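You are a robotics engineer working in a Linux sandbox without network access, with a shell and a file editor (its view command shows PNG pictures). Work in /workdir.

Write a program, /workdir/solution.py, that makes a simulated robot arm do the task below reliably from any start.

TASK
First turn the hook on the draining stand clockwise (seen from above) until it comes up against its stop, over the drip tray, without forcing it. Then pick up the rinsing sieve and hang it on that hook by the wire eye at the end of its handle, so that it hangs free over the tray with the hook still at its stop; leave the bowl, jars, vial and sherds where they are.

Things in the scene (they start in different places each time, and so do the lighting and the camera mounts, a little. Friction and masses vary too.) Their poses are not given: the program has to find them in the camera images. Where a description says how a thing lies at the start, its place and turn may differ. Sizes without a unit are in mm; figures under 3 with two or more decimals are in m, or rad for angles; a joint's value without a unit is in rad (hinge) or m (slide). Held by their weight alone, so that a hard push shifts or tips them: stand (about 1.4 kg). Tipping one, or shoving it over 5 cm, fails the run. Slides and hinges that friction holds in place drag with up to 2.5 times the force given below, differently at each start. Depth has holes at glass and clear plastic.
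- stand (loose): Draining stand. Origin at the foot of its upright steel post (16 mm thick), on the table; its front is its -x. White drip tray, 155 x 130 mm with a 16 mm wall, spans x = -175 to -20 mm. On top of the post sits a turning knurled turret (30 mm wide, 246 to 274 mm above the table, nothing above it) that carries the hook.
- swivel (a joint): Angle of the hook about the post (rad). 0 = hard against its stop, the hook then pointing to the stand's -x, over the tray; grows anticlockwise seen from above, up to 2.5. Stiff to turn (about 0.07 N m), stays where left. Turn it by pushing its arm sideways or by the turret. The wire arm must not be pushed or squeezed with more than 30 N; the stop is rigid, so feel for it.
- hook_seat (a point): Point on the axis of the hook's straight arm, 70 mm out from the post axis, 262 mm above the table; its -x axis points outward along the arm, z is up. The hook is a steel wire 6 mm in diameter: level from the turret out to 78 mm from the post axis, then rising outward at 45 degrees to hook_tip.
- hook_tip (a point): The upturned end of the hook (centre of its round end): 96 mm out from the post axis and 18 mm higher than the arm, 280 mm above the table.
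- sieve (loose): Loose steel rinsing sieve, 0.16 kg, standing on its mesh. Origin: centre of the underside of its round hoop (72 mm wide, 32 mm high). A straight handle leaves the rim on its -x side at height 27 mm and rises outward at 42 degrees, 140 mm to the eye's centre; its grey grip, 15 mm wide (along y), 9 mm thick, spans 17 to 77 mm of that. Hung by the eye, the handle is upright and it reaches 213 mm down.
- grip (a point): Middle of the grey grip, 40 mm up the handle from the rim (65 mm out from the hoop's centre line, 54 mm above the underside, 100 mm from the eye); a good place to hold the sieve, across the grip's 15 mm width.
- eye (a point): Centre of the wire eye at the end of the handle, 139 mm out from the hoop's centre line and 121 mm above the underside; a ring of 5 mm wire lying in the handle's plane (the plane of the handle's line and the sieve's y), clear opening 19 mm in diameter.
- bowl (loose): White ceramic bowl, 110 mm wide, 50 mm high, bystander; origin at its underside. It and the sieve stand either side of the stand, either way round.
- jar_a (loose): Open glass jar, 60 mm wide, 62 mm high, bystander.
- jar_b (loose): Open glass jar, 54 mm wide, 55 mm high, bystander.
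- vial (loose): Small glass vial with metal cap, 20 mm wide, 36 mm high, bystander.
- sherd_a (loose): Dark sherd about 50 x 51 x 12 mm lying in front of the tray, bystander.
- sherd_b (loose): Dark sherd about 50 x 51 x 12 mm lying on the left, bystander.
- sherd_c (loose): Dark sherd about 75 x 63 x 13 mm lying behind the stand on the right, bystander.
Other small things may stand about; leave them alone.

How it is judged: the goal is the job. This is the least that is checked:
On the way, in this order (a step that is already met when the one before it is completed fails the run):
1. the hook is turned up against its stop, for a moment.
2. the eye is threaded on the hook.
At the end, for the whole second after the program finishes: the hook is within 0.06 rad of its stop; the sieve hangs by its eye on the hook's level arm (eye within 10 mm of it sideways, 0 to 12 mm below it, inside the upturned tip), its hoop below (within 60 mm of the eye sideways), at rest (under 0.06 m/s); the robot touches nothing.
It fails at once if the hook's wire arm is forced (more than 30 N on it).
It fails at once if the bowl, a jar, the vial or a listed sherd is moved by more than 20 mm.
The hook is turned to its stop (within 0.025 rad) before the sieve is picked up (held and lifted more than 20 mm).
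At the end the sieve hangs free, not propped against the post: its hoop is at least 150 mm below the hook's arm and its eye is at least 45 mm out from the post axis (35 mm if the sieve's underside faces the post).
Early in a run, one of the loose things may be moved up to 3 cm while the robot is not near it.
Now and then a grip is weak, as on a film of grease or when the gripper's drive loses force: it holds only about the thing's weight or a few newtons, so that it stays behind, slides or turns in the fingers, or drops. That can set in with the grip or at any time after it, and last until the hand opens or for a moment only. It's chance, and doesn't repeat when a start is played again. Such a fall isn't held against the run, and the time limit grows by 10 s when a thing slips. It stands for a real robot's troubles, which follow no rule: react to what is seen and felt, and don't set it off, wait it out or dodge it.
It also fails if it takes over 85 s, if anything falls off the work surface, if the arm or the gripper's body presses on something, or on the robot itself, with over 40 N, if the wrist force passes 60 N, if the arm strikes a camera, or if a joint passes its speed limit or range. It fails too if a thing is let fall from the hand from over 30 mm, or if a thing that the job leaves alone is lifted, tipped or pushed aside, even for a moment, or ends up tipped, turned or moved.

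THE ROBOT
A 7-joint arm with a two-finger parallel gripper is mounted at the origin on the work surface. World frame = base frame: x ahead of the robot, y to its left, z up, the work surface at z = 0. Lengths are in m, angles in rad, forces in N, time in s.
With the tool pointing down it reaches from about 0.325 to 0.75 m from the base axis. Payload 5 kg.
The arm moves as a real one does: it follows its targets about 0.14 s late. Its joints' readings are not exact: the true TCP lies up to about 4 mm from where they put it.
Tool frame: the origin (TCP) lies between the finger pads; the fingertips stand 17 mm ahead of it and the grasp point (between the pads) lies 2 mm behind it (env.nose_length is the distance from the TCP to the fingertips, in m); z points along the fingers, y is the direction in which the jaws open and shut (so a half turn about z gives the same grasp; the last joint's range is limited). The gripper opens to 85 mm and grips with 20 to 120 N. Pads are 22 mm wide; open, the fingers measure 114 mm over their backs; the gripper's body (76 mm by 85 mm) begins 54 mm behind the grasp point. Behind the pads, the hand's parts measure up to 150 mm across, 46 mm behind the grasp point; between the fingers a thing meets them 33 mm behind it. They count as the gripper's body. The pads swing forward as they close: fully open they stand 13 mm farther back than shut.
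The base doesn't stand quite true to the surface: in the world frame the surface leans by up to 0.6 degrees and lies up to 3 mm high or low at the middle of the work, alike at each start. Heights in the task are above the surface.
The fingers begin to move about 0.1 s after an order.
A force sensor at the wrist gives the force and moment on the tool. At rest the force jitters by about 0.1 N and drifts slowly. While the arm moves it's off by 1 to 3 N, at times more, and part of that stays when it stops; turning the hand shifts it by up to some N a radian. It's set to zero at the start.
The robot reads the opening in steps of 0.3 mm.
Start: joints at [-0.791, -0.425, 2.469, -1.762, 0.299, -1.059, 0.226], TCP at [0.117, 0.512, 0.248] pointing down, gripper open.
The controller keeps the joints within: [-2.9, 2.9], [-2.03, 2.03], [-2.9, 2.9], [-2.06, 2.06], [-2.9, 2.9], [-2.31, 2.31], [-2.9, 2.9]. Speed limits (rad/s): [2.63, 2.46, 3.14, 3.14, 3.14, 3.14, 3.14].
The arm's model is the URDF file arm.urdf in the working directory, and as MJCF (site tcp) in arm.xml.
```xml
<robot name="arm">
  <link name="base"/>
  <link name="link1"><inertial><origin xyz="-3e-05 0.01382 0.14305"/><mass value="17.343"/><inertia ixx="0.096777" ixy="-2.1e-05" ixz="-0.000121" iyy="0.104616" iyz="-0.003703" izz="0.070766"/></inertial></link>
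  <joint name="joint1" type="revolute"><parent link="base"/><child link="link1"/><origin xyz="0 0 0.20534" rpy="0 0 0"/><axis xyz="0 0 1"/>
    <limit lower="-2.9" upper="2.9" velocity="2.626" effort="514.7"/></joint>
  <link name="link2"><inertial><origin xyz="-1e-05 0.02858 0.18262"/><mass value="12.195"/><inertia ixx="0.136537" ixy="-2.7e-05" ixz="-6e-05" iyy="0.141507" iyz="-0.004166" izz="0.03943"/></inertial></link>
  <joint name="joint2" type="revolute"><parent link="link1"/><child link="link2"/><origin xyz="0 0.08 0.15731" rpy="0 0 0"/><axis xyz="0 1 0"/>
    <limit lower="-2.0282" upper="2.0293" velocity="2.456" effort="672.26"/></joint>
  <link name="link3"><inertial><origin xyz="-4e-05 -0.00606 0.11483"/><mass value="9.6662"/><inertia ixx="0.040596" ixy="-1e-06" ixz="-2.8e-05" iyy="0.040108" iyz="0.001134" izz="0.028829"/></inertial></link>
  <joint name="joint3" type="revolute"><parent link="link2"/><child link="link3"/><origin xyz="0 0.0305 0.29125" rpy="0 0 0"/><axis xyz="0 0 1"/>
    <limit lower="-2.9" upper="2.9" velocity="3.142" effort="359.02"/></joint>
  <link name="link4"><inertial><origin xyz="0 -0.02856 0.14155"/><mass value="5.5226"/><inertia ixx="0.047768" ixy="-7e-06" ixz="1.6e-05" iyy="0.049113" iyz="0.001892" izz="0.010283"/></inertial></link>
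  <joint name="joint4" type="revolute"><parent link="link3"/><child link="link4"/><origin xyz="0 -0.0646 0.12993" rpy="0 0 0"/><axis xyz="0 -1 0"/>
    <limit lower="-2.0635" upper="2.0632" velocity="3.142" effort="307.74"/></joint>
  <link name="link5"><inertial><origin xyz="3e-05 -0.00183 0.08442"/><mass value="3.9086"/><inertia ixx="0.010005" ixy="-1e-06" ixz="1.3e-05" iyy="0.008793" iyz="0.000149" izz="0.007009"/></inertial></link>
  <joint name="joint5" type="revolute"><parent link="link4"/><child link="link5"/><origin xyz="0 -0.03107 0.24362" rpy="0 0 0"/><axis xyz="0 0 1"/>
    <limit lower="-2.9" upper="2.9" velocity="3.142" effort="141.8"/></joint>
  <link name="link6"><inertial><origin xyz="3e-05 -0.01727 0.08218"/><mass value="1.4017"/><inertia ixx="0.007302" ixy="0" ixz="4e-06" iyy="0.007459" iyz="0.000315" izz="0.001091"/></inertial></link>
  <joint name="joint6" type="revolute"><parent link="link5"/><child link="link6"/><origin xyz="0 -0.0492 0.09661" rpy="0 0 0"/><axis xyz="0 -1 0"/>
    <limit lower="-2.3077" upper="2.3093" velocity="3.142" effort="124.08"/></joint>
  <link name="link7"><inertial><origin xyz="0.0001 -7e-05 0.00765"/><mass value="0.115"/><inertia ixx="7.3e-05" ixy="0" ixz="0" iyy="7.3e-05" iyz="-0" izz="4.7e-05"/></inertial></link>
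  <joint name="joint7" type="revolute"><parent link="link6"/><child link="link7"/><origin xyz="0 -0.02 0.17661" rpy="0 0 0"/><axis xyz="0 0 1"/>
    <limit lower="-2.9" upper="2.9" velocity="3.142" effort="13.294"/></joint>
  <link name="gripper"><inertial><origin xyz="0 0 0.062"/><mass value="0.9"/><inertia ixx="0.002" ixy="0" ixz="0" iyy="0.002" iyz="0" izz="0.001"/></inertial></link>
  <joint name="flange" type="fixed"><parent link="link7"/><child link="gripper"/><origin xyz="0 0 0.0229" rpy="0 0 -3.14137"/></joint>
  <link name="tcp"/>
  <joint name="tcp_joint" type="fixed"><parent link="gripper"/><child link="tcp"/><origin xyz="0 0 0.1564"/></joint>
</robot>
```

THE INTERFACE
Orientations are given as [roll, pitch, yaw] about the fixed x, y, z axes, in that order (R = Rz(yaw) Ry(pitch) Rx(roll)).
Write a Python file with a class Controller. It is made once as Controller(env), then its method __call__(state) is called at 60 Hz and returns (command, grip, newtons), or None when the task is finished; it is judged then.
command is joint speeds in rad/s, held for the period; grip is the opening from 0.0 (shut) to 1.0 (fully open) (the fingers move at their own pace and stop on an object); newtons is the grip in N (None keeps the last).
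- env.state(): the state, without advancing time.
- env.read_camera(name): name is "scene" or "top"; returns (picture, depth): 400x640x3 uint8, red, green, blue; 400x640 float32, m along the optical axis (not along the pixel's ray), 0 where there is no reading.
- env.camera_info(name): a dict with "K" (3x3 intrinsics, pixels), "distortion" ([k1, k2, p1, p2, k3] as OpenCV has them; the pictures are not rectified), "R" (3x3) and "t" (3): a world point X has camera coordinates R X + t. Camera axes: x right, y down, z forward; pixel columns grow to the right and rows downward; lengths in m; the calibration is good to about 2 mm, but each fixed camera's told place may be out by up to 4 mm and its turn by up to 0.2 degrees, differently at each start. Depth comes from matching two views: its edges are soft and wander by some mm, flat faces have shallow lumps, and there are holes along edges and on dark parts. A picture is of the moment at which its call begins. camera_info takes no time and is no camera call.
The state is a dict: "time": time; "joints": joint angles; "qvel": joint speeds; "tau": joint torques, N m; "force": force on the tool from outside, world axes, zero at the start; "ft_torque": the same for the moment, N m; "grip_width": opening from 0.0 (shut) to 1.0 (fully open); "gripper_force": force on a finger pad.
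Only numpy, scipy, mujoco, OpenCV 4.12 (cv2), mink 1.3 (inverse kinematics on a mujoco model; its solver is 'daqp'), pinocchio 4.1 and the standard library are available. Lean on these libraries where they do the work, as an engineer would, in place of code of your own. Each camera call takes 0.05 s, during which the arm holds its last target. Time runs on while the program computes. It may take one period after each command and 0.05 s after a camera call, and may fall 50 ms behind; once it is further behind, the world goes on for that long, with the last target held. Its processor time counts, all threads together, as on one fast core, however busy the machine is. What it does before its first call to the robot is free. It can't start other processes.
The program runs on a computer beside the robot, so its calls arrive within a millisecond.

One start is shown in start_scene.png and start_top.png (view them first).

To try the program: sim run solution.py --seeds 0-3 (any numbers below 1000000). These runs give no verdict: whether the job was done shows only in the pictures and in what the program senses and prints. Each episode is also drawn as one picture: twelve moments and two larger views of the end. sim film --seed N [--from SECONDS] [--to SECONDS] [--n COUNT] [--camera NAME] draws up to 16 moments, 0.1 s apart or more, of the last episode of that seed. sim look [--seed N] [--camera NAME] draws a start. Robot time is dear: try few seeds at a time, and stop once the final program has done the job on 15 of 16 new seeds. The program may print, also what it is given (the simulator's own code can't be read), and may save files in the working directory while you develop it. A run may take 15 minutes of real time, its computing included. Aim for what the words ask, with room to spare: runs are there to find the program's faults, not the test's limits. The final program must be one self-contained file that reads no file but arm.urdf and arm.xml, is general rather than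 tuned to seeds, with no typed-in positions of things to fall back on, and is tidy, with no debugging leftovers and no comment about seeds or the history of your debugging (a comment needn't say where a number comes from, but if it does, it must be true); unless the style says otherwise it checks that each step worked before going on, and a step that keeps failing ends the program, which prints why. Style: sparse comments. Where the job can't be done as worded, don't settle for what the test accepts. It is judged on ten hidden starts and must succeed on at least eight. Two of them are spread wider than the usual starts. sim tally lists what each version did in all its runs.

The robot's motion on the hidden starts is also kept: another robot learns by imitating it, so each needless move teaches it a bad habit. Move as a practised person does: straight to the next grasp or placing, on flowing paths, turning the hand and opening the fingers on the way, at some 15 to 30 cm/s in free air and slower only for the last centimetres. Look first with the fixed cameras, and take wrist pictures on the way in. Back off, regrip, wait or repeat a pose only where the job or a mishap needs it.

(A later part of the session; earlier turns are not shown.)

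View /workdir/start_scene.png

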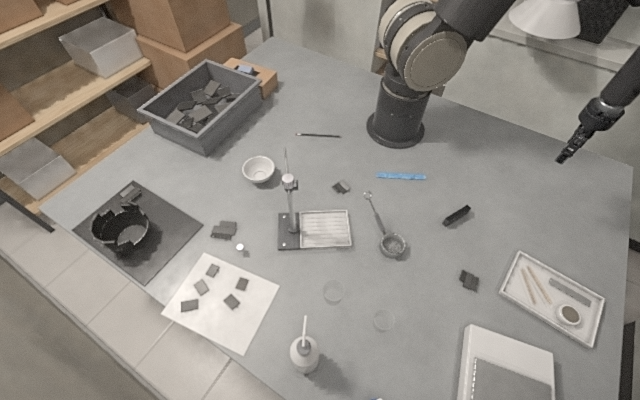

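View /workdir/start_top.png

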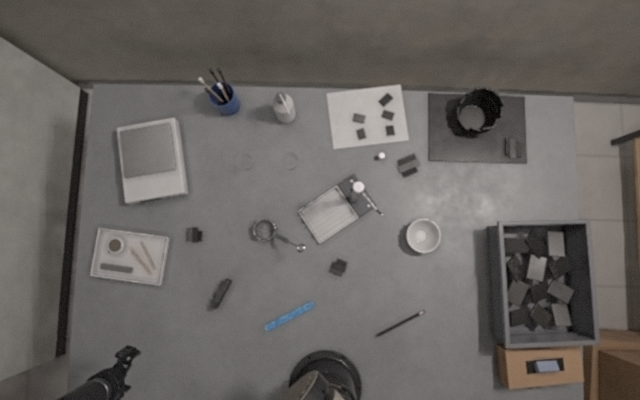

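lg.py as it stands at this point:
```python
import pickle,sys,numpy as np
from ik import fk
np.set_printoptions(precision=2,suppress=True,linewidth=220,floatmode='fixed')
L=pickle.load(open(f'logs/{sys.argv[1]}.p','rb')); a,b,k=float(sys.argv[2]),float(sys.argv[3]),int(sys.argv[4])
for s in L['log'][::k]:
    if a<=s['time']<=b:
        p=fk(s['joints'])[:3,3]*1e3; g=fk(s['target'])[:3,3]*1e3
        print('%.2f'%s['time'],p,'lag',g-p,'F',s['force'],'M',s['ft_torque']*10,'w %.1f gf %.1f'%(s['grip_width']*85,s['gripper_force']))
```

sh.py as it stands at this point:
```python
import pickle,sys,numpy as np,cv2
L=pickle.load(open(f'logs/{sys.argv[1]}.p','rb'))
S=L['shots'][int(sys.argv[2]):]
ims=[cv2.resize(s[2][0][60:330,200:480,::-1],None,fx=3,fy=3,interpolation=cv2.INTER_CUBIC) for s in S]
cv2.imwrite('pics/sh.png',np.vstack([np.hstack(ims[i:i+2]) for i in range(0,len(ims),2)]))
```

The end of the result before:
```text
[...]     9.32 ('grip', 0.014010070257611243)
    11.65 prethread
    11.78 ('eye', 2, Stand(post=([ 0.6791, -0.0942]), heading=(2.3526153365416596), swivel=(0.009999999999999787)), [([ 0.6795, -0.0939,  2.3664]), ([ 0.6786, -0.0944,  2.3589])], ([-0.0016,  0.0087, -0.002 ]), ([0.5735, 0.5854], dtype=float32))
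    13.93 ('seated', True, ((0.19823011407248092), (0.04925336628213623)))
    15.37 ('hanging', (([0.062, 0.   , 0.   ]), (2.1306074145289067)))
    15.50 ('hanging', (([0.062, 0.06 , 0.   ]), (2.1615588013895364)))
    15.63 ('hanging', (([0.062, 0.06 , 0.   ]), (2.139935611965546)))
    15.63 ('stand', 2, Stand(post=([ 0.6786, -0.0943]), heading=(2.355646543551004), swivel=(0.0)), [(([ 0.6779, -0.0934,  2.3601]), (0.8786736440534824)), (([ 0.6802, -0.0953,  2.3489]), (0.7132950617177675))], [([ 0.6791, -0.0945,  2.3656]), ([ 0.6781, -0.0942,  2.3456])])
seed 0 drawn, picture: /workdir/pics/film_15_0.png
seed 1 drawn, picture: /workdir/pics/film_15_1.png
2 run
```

View /workdir/pics/film_15_1.png

```bash
cd /workdir; python3 lg.py L95854 9 11 2; python3 lg.py L54266 4.6 6.4 3;python3 lg.py L54266 11.6 15 4; python3 sh.py L54266 3
```

View /workdir/pics/film_15_0.png

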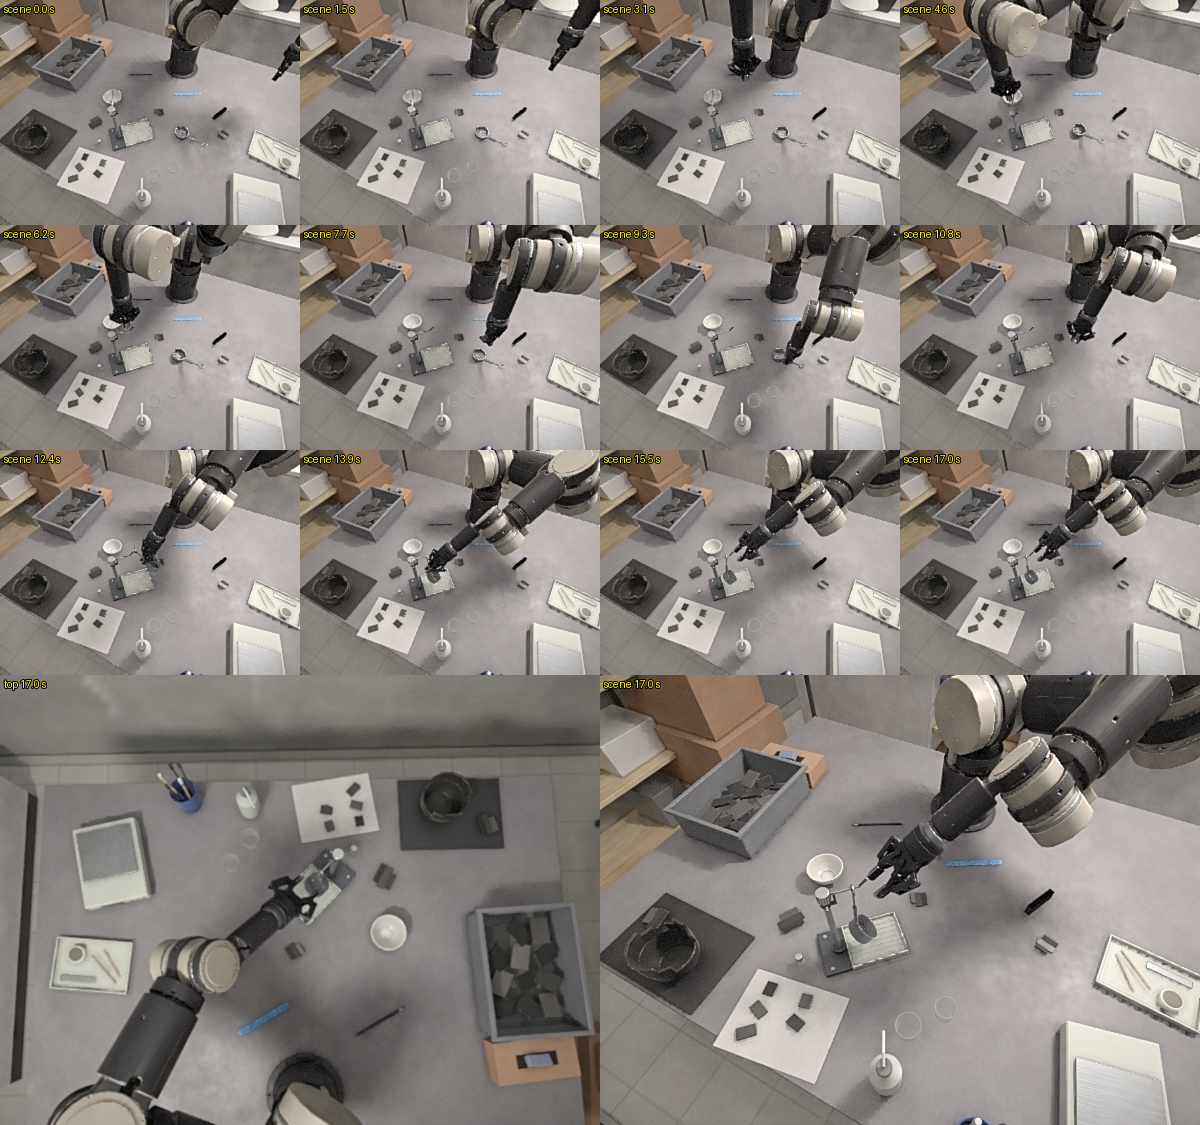

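```text
9.01 [ 491.00 -223.43   59.55] lag [ 0.05 -0.06 -5.37] F [ -5.08 -10.85   0.17] M [-3.75  1.73 -1.01] w 55.1 gf 0.0
9.04 [ 491.41 -223.61   58.80] lag [-0.39  0.12 -5.27] F [ -5.40 -11.06   0.21] M [-3.63  1.81 -0.92] w 55.1 gf 0.0
9.07 [ 491.83 -223.74   58.23] lag [-0.83  0.25 -5.08] F [ -5.24 -11.16   0.22] M [-3.65  1.92 -0.90] w 55.1 gf 0.0
9.11 [ 492.18 -223.82   57.73] lag [-1.18  0.33 -4.72] F [ -5.53 -11.06  -0.01] M [-3.54  1.74 -1.13] w 55.1 gf 0.0
9.14 [ 492.42 -223.86   57.23] lag [-1.43  0.36 -4.23] F [ -4.91 -10.69   0.34] M [-3.57  1.63 -0.96] w 55.1 gf 0.0
9.18 [ 492.53 -223.85   56.71] lag [-1.54  0.35 -3.71] F [ -5.13 -10.94   0.07] M [-3.56  1.76 -1.01] w 55.1 gf 0.0
9.21 [ 492.51 -223.81   56.17] lag [-1.51  0.31 -3.17] F [ -5.45 -11.37  -0.53] M [-3.62  1.62 -1.01] w 53.6 gf 0.0
9.24 [ 492.38 -223.76   55.64] lag [-1.39  0.26 -2.64] F [ -5.14 -10.76  -0.38] M [-3.68  1.77 -0.99] w 49.0 gf 0.0
9.28 [ 492.21 -223.70   55.14] lag [-1.21  0.21 -2.14] F [ -5.04 -10.65   0.21] M [-3.71  1.82 -0.99] w 44.2 gf 0.0
9.31 [ 492.01 -223.67   54.69] lag [-1.02  0.17 -1.69] F [ -5.09 -11.22  -0.19] M [-3.70  1.77 -1.11] w 39.3 gf 0.0
9.34 [ 491.83 -223.64   54.30] lag [-0.83  0.15 -1.29] F [ -4.83 -10.64  -0.24] M [-3.59  1.73 -0.95] w 34.4 gf 0.0
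9.38 [ 491.66 -223.63   53.97] lag [-0.67  0.13 -0.97] F [ -4.89 -10.70  -0.01] M [-3.70  1.82 -1.06] w 29.2 gf 0.0
9.41 [ 491.52 -223.62   53.72] lag [-0.53  0.13 -0.71] F [ -5.22 -10.70   0.21] M [-3.79  1.84 -1.00] w 24.4 gf 0.0
9.44 [ 491.42 -223.61   53.52] lag [-0.42  0.12 -0.52] F [ -5.27 -10.67   0.32] M [-3.63  1.90 -1.06] w 19.5 gf 0.0
9.47 [ 491.41 -223.63   53.40] lag [-0.41  0.14 -0.40] F [-0.70 -9.99  6.63] M [-5.98 -9.23  2.17] w 14.6 gf 22.6
9.51 [ 491.49 -223.68   53.37] lag [-0.50  0.19 -0.37] F [-1.60 -7.09 12.09] M [ 0.62 -3.85 -0.75] w 13.7 gf 58.9
9.54 [ 491.50 -223.66   53.37] lag [-0.51  0.17 -0.37] F [-2.51 -8.07 11.06] M [-1.30 -3.19 -0.53] w 13.7 gf 58.7
9.57 [ 491.50 -223.66   53.37] lag [0.00 0.00 0.00] F [-2.50 -8.35 10.79] M [-1.82 -2.92 -0.70] w 13.7 gf 58.7
4.60 [ 625.24 -145.63  262.07] lag [-8.37 15.14  3.87] F [ 0.54 -2.22  0.06] M [-1.80 -3.06 -0.10] w -0.0 gf 0.8
4.65 [ 621.98 -141.86  262.78] lag [-7.76 16.18  3.17] F [ 0.10 -3.06 -0.64] M [-2.41 -2.18 -0.27] w -0.0 gf 0.8
4.70 [ 618.94 -137.47  263.95] lag [-6.99 16.79  2.00] F [-0.51 -3.28 -1.60] M [-2.65 -1.68  0.02] w -0.0 gf 0.8
4.75 [ 616.24 -132.63  265.11] lag [-6.16 17.11  0.85] F [-0.73 -1.96  0.03] M [-2.73 -1.60 -0.06] w -0.0 gf 0.8
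4.80 [ 613.88 -127.52  266.00] lag [-5.28 17.30 -0.04] F [-1.25 -2.25  0.14] M [-2.90 -1.72  0.02] w -0.0 gf 0.7
4.85 [ 611.92 -122.13  266.48] lag [-4.37 17.29 -0.51] F [-0.64 -2.03  0.13] M [-2.83 -1.51  0.06] w -0.0 gf 0.7
4.90 [ 610.28 -116.52  266.61] lag [-3.37 17.14 -0.64] F [-1.45 -2.24  0.30] M [-2.77 -1.45 -0.07] w -0.0 gf 0.7
4.95 [ 608.95 -110.82  266.51] lag [-2.26 16.93 -0.53] F [-1.98 -3.17  0.30] M [-2.84 -1.51  0.02] w -0.0 gf 0.8
5.00 [ 607.97 -105.14  266.28] lag [-1.07 16.74 -0.31] F [-2.08 -3.02  1.18] M [-2.87 -1.25 -0.13] w -0.0 gf 0.7
5.05 [607.36 -99.49 266.02] lag [ 0.17 16.55 -0.05] F [-2.56 -2.56  0.28] M [-3.08 -0.93 -0.11] w -0.0 gf 0.7
5.10 [607.15 -93.87 265.81] lag [ 1.38 16.18  0.16] F [-1.79 -1.92 -0.25] M [-3.20 -0.63 -0.03] w -0.0 gf 0.8
5.15 [607.37 -88.30 265.71] lag [ 2.33 15.05  0.26] F [-1.74 -2.92  0.33] M [-3.31 -0.41 -0.02] w -0.0 gf 0.8
5.20 [607.99 -82.86 265.72] lag [ 2.83 13.04  0.26] F [-2.10 -2.24  0.02] M [-3.18 -0.32 -0.09] w -0.0 gf 0.7
5.25 [608.72 -77.86 265.64] lag [ 3.09 10.68  0.33] F [-2.32 -1.52 -1.60] M [-2.77  0.04 -0.01] w -0.0 gf 0.7
5.30 [609.84 -73.69 265.75] lag [2.83 8.52 0.22] F [-2.40 -2.68 -0.12] M [-2.82  0.22 -0.01] w -0.0 gf 0.7
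5.35 [611.07 -70.07 265.87] lag [2.31 6.44 0.10] F [-2.37 -2.83 -0.07] M [-2.58  0.32  0.03] w -0.0 gf 0.6
5.40 [612.04 -67.13 265.80] lag [1.94 4.68 0.17] F [-2.46 -2.30 -0.33] M [-2.37  0.31 -0.12] w -0.0 gf 0.6
5.45 [612.84 -65.19 265.59] lag [1.68 3.76 0.38] F [-2.19 -1.95  0.11] M [-2.21  0.43 -0.01] w -0.0 gf 0.6
5.50 [613.47 -63.89 265.35] lag [1.59 3.42 0.62] F [-2.45 -2.16  0.60] M [-2.11  0.58  0.01] w -0.0 gf 0.5
5.55 [613.98 -62.99 265.20] lag [1.62 3.48 0.77] F [-2.18 -1.90  0.68] M [-1.97  0.77  0.04] w -0.0 gf 0.5
5.60 [614.47 -62.28 265.20] lag [1.69 3.72 0.76] F [-2.48 -1.71  0.18] M [-2.33  0.62 -0.05] w -0.0 gf 0.5
5.65 [615.00 -61.56 265.33] lag [1.73 3.94 0.63] F [-2.31 -2.03 -0.82] M [-2.24  0.57  0.09] w -0.0 gf 0.5
5.70 [615.53 -60.66 265.52] lag [1.77 3.98 0.44] F [-2.73 -2.05 -0.80] M [-2.19  0.89  0.16] w -0.0 gf 0.5
5.75 [616.12 -59.61 265.71] lag [1.76 3.86 0.25] F [-2.45 -1.17 -0.67] M [-2.24  0.91 -0.03] w -0.0 gf 0.5
5.80 [616.72 -58.60 265.89] lag [-0.19 -0.30 -0.06] F [-2.83 -4.55 -0.27] M [-7.08  1.44 -0.10] w -0.0 gf 1.6
5.85 [617.27 -57.73 265.99] lag [-0.98 -1.42 -0.16] F [-2.83 -4.33  1.08] M [-7.10  1.40 -0.13] w -0.0 gf 1.7
5.90 [617.33 -57.55 265.84] lag [-2.19 -2.76  0.17] F [-3.99 -4.39  1.95] M [-6.63  3.07 -0.05] w -0.0 gf 1.9
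5.95 [617.07 -57.81 265.78] lag [-4.15 -4.72  1.30] F [-3.92 -4.16  1.55] M [-6.54  2.70  0.03] w -0.0 gf 1.8
6.00 [616.12 -58.48 265.43] lag [-5.46 -6.31  4.33] F [-3.83 -5.02  1.68] M [-6.93  1.91 -0.16] w -0.0 gf 1.7
6.05 [614.65 -59.44 265.07] lag [-5.52 -6.89  9.39] F [-1.49 -0.80  0.09] M [ 0.19 -0.04 -0.03] w -0.0 gf 0.0
6.10 [612.68 -61.26 265.78] lag [-4.23 -5.76 15.62] F [-2.35 -0.22 -0.59] M [0.20 0.16 0.07] w 0.0 gf 0.0
6.15 [610.87 -63.38 268.57] lag [-2.49 -3.71 21.83] F [-1.34 -0.75 -0.86] M [-0.45 -0.02 -0.00] w 0.0 gf 0.0
6.20 [608.81 -64.93 273.63] lag [-0.34 -2.05 27.16] F [-2.88  0.19 -0.82] M [0.00 0.40 0.07] w 0.0 gf 0.0
6.25 [607.74 -66.47 281.45] lag [ 0.82 -0.42 29.05] F [-2.45 -0.04  0.19] M [-0.25  0.39  0.03] w 0.0 gf 0.0
6.30 [607.82 -67.12 291.12] lag [ 0.78  0.27 27.19] F [-1.66 -1.22 -1.08] M [-0.17  0.30  0.13] w 0.0 gf 0.0
6.35 [608.33 -67.06 301.34] lag [ 0.26  0.53 22.83] F [-2.79 -0.86 -0.53] M [-0.13  0.27  0.03] w 0.0 gf 0.0
6.40 [608.86 -66.87 310.98] lag [-0.39  2.09 17.72] F [-1.86  0.62  1.16] M [-0.05  0.03  0.04] w 0.0 gf 0.0
11.60 [564.66  16.62 211.01] lag [ 1.39  0.02 -1.03] F [-7.59  3.42 -3.49] M [ 1.85  2.06 -0.81] w 14.0 gf 58.4
11.72 [565.77  15.54 210.02] lag [ 0.28  1.11 -0.05] F [-7.18  3.19 -3.34] M [ 2.29  2.22 -0.72] w 14.0 gf 58.4
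11.83 [566.06  16.69 210.12] lag [ 0.19 -0.36 -0.31] F [-7.37  3.70 -3.00] M [ 2.45  2.34 -0.84] w 14.0 gf 58.4
11.90 [566.15  17.19 210.14] lag [ 1.21 -2.70 -1.33] F [-7.49  4.01 -2.97] M [ 2.53  2.39 -0.71] w 14.0 gf 58.4
11.97 [566.53  17.38 210.14] lag [ 2.64 -5.87 -3.00] F [-7.19  3.30 -3.14] M [ 2.57  2.58 -0.85] w 14.0 gf 58.4
12.03 [567.67  16.95 209.71] lag [ 3.37 -8.49 -4.37] F [-6.87  3.89 -2.89] M [ 2.89  2.52 -0.66] w 14.0 gf 58.4
12.10 [569.33  14.87 208.47] lag [ 3.57 -9.41 -5.01] F [-6.51  4.74 -4.01] M [ 2.70  2.36 -0.70] w 14.0 gf 58.4
12.17 [571.05  11.18 206.52] lag [ 3.74 -8.61 -5.07] F [-7.35  4.41 -3.64] M [ 2.59  2.44 -0.79] w 14.0 gf 58.4
12.23 [572.72   6.80 204.19] lag [ 3.99 -6.92 -4.99] F [-7.61  4.41 -2.96] M [ 2.48  2.44 -0.71] w 14.0 gf 58.4
12.30 [574.44   2.74 201.77] lag [ 4.26 -5.08 -5.21] F [-6.84  3.68 -2.75] M [ 2.12  2.41 -0.85] w 14.0 gf 58.4
12.37 [576.30  -0.50 199.35] lag [ 4.47 -3.87 -5.55] F [-7.48  3.18 -3.47] M [ 2.23  2.46 -0.78] w 14.0 gf 58.4
12.43 [578.37  -2.89 196.91] lag [ 4.51 -3.52 -5.81] F [-7.20  3.00 -2.98] M [ 2.32  2.33 -0.73] w 14.0 gf 58.4
12.50 [580.58  -4.87 194.48] lag [ 4.46 -3.65 -6.01] F [-7.72  3.89 -2.35] M [ 2.38  2.38 -0.76] w 14.0 gf 58.4
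12.57 [583.02  -6.45 192.06] lag [ 4.19 -4.22 -6.16] F [-7.14  3.51 -2.68] M [ 2.32  2.44 -0.87] w 14.0 gf 58.4
12.63 [585.64  -7.51 189.36] lag [ 3.73 -5.29 -6.04] F [-7.19  4.31 -2.45] M [ 2.95  2.27 -0.54] w 14.0 gf 58.4
12.70 [587.63  -9.73 186.54] lag [ 3.90 -5.22 -5.80] F [-7.62  3.68 -1.92] M [ 2.71  2.45 -0.82] w 14.0 gf 58.4
12.77 [589.44 -12.48 183.88] lag [ 4.28 -4.65 -5.65] F [-8.05  2.89 -2.51] M [ 2.67  2.53 -0.89] w 14.0 gf 58.4
12.83 [591.42 -14.97 181.34] lag [ 4.55 -4.43 -5.50] F [-7.16  3.68 -3.25] M [ 2.68  2.83 -0.90] w 14.0 gf 58.4
12.90 [593.55 -17.05 178.82] lag [ 4.77 -4.69 -5.19] F [-5.97  4.08 -3.27] M [ 2.78  2.77 -0.79] w 14.0 gf 58.4
12.97 [595.77 -19.00 176.34] lag [ 4.97 -5.20 -4.71] F [-7.23  4.15 -2.84] M [ 3.06  2.86 -0.70] w 14.0 gf 58.4
13.03 [598.10 -21.09 174.05] lag [ 5.12 -5.66 -4.23] F [-7.75  3.99 -2.86] M [ 3.23  3.13 -0.77] w 14.0 gf 58.4
13.10 [600.48 -23.38 171.97] lag [ 5.26 -6.00 -3.79] F [-7.77  4.59 -3.48] M [ 3.32  2.91 -0.73] w 14.0 gf 58.4
13.17 [602.90 -25.78 170.07] lag [ 5.41 -6.30 -3.33] F [-7.55  4.81 -2.84] M [ 3.44  3.29 -0.72] w 14.0 gf 58.4
13.23 [605.38 -28.26 168.33] lag [ 5.55 -6.57 -2.80] F [-6.33  4.01 -3.62] M [ 3.70  3.52 -0.74] w 14.0 gf 58.4
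13.30 [607.93 -30.84 166.80] lag [ 5.71 -6.77 -2.21] F [-6.95  4.83 -3.61] M [ 3.71  3.53 -0.65] w 14.0 gf 58.4
13.37 [610.54 -33.53 165.51] lag [ 5.85 -6.87 -1.65] F [-7.31  4.47 -3.61] M [ 4.09  3.85 -0.62] w 14.0 gf 58.4
13.43 [613.22 -36.27 164.48] lag [ 5.94 -6.94 -1.24] F [-8.06  3.88 -4.33] M [ 4.11  3.90 -0.72] w 14.0 gf 58.4
13.50 [615.94 -39.02 163.66] lag [ 6.01 -7.01 -0.93] F [-8.15  4.06 -4.28] M [ 4.41  3.92 -0.74] w 14.0 gf 58.4
13.57 [618.68 -41.74 162.95] lag [ 6.09 -7.10 -0.59] F [-7.57  3.63 -3.73] M [ 4.36  4.27 -0.70] w 14.0 gf 58.4
13.63 [621.45 -44.46 162.32] lag [ 6.19 -7.16 -0.19] F [-7.43  3.58 -4.88] M [ 4.72  4.36 -0.76] w 14.0 gf 58.4
13.70 [624.27 -47.22 161.84] lag [ 6.30 -7.12  0.22] F [-7.82  3.76 -5.60] M [ 4.92  4.49 -0.75] w 14.0 gf 58.4
13.77 [627.14 -50.00 161.57] lag [ 6.38 -6.95  0.60] F [-6.95  3.91 -4.67] M [ 4.97  4.77 -0.81] w 14.0 gf 58.5
13.83 [630.07 -52.76 161.49] lag [ 5.55 -5.95  0.87] F [-6.67  3.57 -5.63] M [ 4.90  4.81 -0.53] w 14.0 gf 58.5
13.90 [632.75 -55.38 161.36] lag [ 3.45 -3.81  1.07] F [-6.94  3.84 -4.67] M [ 5.07  4.53 -0.67] w 14.0 gf 58.5
13.97 [634.26 -57.54 160.37] lag [ 1.96 -1.66  2.06] F [-7.59  4.17 -5.01] M [ 5.19  4.53 -0.70] w 14.0 gf 58.5
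14.03 [634.75 -58.83 159.02] lag [ 1.46 -0.37  3.41] F [-8.19  4.57  5.23] M [-4.30 -4.50 -0.75] w 14.0 gf 59.3
14.10 [635.35 -59.24 159.19] lag [0.86 0.05 3.24] F [-8.98  5.12  1.53] M [-0.50 -0.74 -0.95] w 14.0 gf 59.4
14.17 [635.70 -58.80 160.26] lag [ 0.52 -0.40  2.17] F [-7.22  3.95 -2.12] M [ 3.74  3.37 -0.64] w 17.7 gf 0.0
14.23 [636.44 -58.13 162.19] lag [-0.23 -1.06  0.24] F [-7.75  3.87 -2.17] M [ 3.85  3.29 -0.66] w 27.1 gf 0.0
14.30 [637.04 -57.70 163.78] lag [-0.83 -1.49 -1.35] F [-7.56  4.10 -2.73] M [ 3.75  3.19 -0.74] w 37.2 gf 0.0
14.37 [637.24 -57.70 164.45] lag [-1.10 -1.41 -1.93] F [-7.79  4.01 -2.90] M [ 3.59  3.27 -0.62] w 44.8 gf 0.0
14.43 [637.12 -58.02 164.30] lag [-1.90 -0.02 -0.49] F [-7.64  4.10 -3.28] M [ 3.67  3.30 -0.78] w 45.1 gf 0.0
14.50 [636.74 -58.45 163.79] lag [-3.97  3.30  3.56] F [-7.85  4.54 -3.87] M [ 3.67  3.24 -0.83] w 45.1 gf 0.0
14.57 [635.50 -58.90 163.86] lag [-6.75  8.45  9.75] F [-7.72  4.05 -3.80] M [ 3.90  3.35 -0.64] w 45.1 gf 0.0
14.63 [632.41 -58.33 165.69] lag [-8.90 13.94 16.89] F [-7.00  3.57 -3.87] M [ 3.58  3.46 -0.84] w 45.1 gf 0.0
14.70 [628.27 -55.22 170.59] lag [-10.25  16.99  22.42] F [-6.51  3.28 -4.00] M [ 3.89  3.62 -0.79] w 45.1 gf 0.0
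14.77 [623.62 -49.14 178.83] lag [-10.79  16.46  25.12] F [-6.82  4.00 -4.34] M [ 3.72  3.53 -0.84] w 45.1 gf 0.0
14.83 [619.03 -41.14 189.55] lag [-11.13  13.36  25.78] F [-7.47  3.96 -3.19] M [ 3.93  3.41 -0.74] w 45.1 gf 0.0
14.90 [614.48 -33.27 201.29] lag [-11.27   9.68  25.78] F [-7.17  3.20 -2.93] M [ 3.95  3.48 -0.54] w 45.1 gf 0.0
14.97 [609.83 -26.80 213.22] lag [-10.80   6.49  25.06] F [-8.00  3.64 -2.53] M [ 3.93  3.35 -0.51] w 45.1 gf 0.0
```

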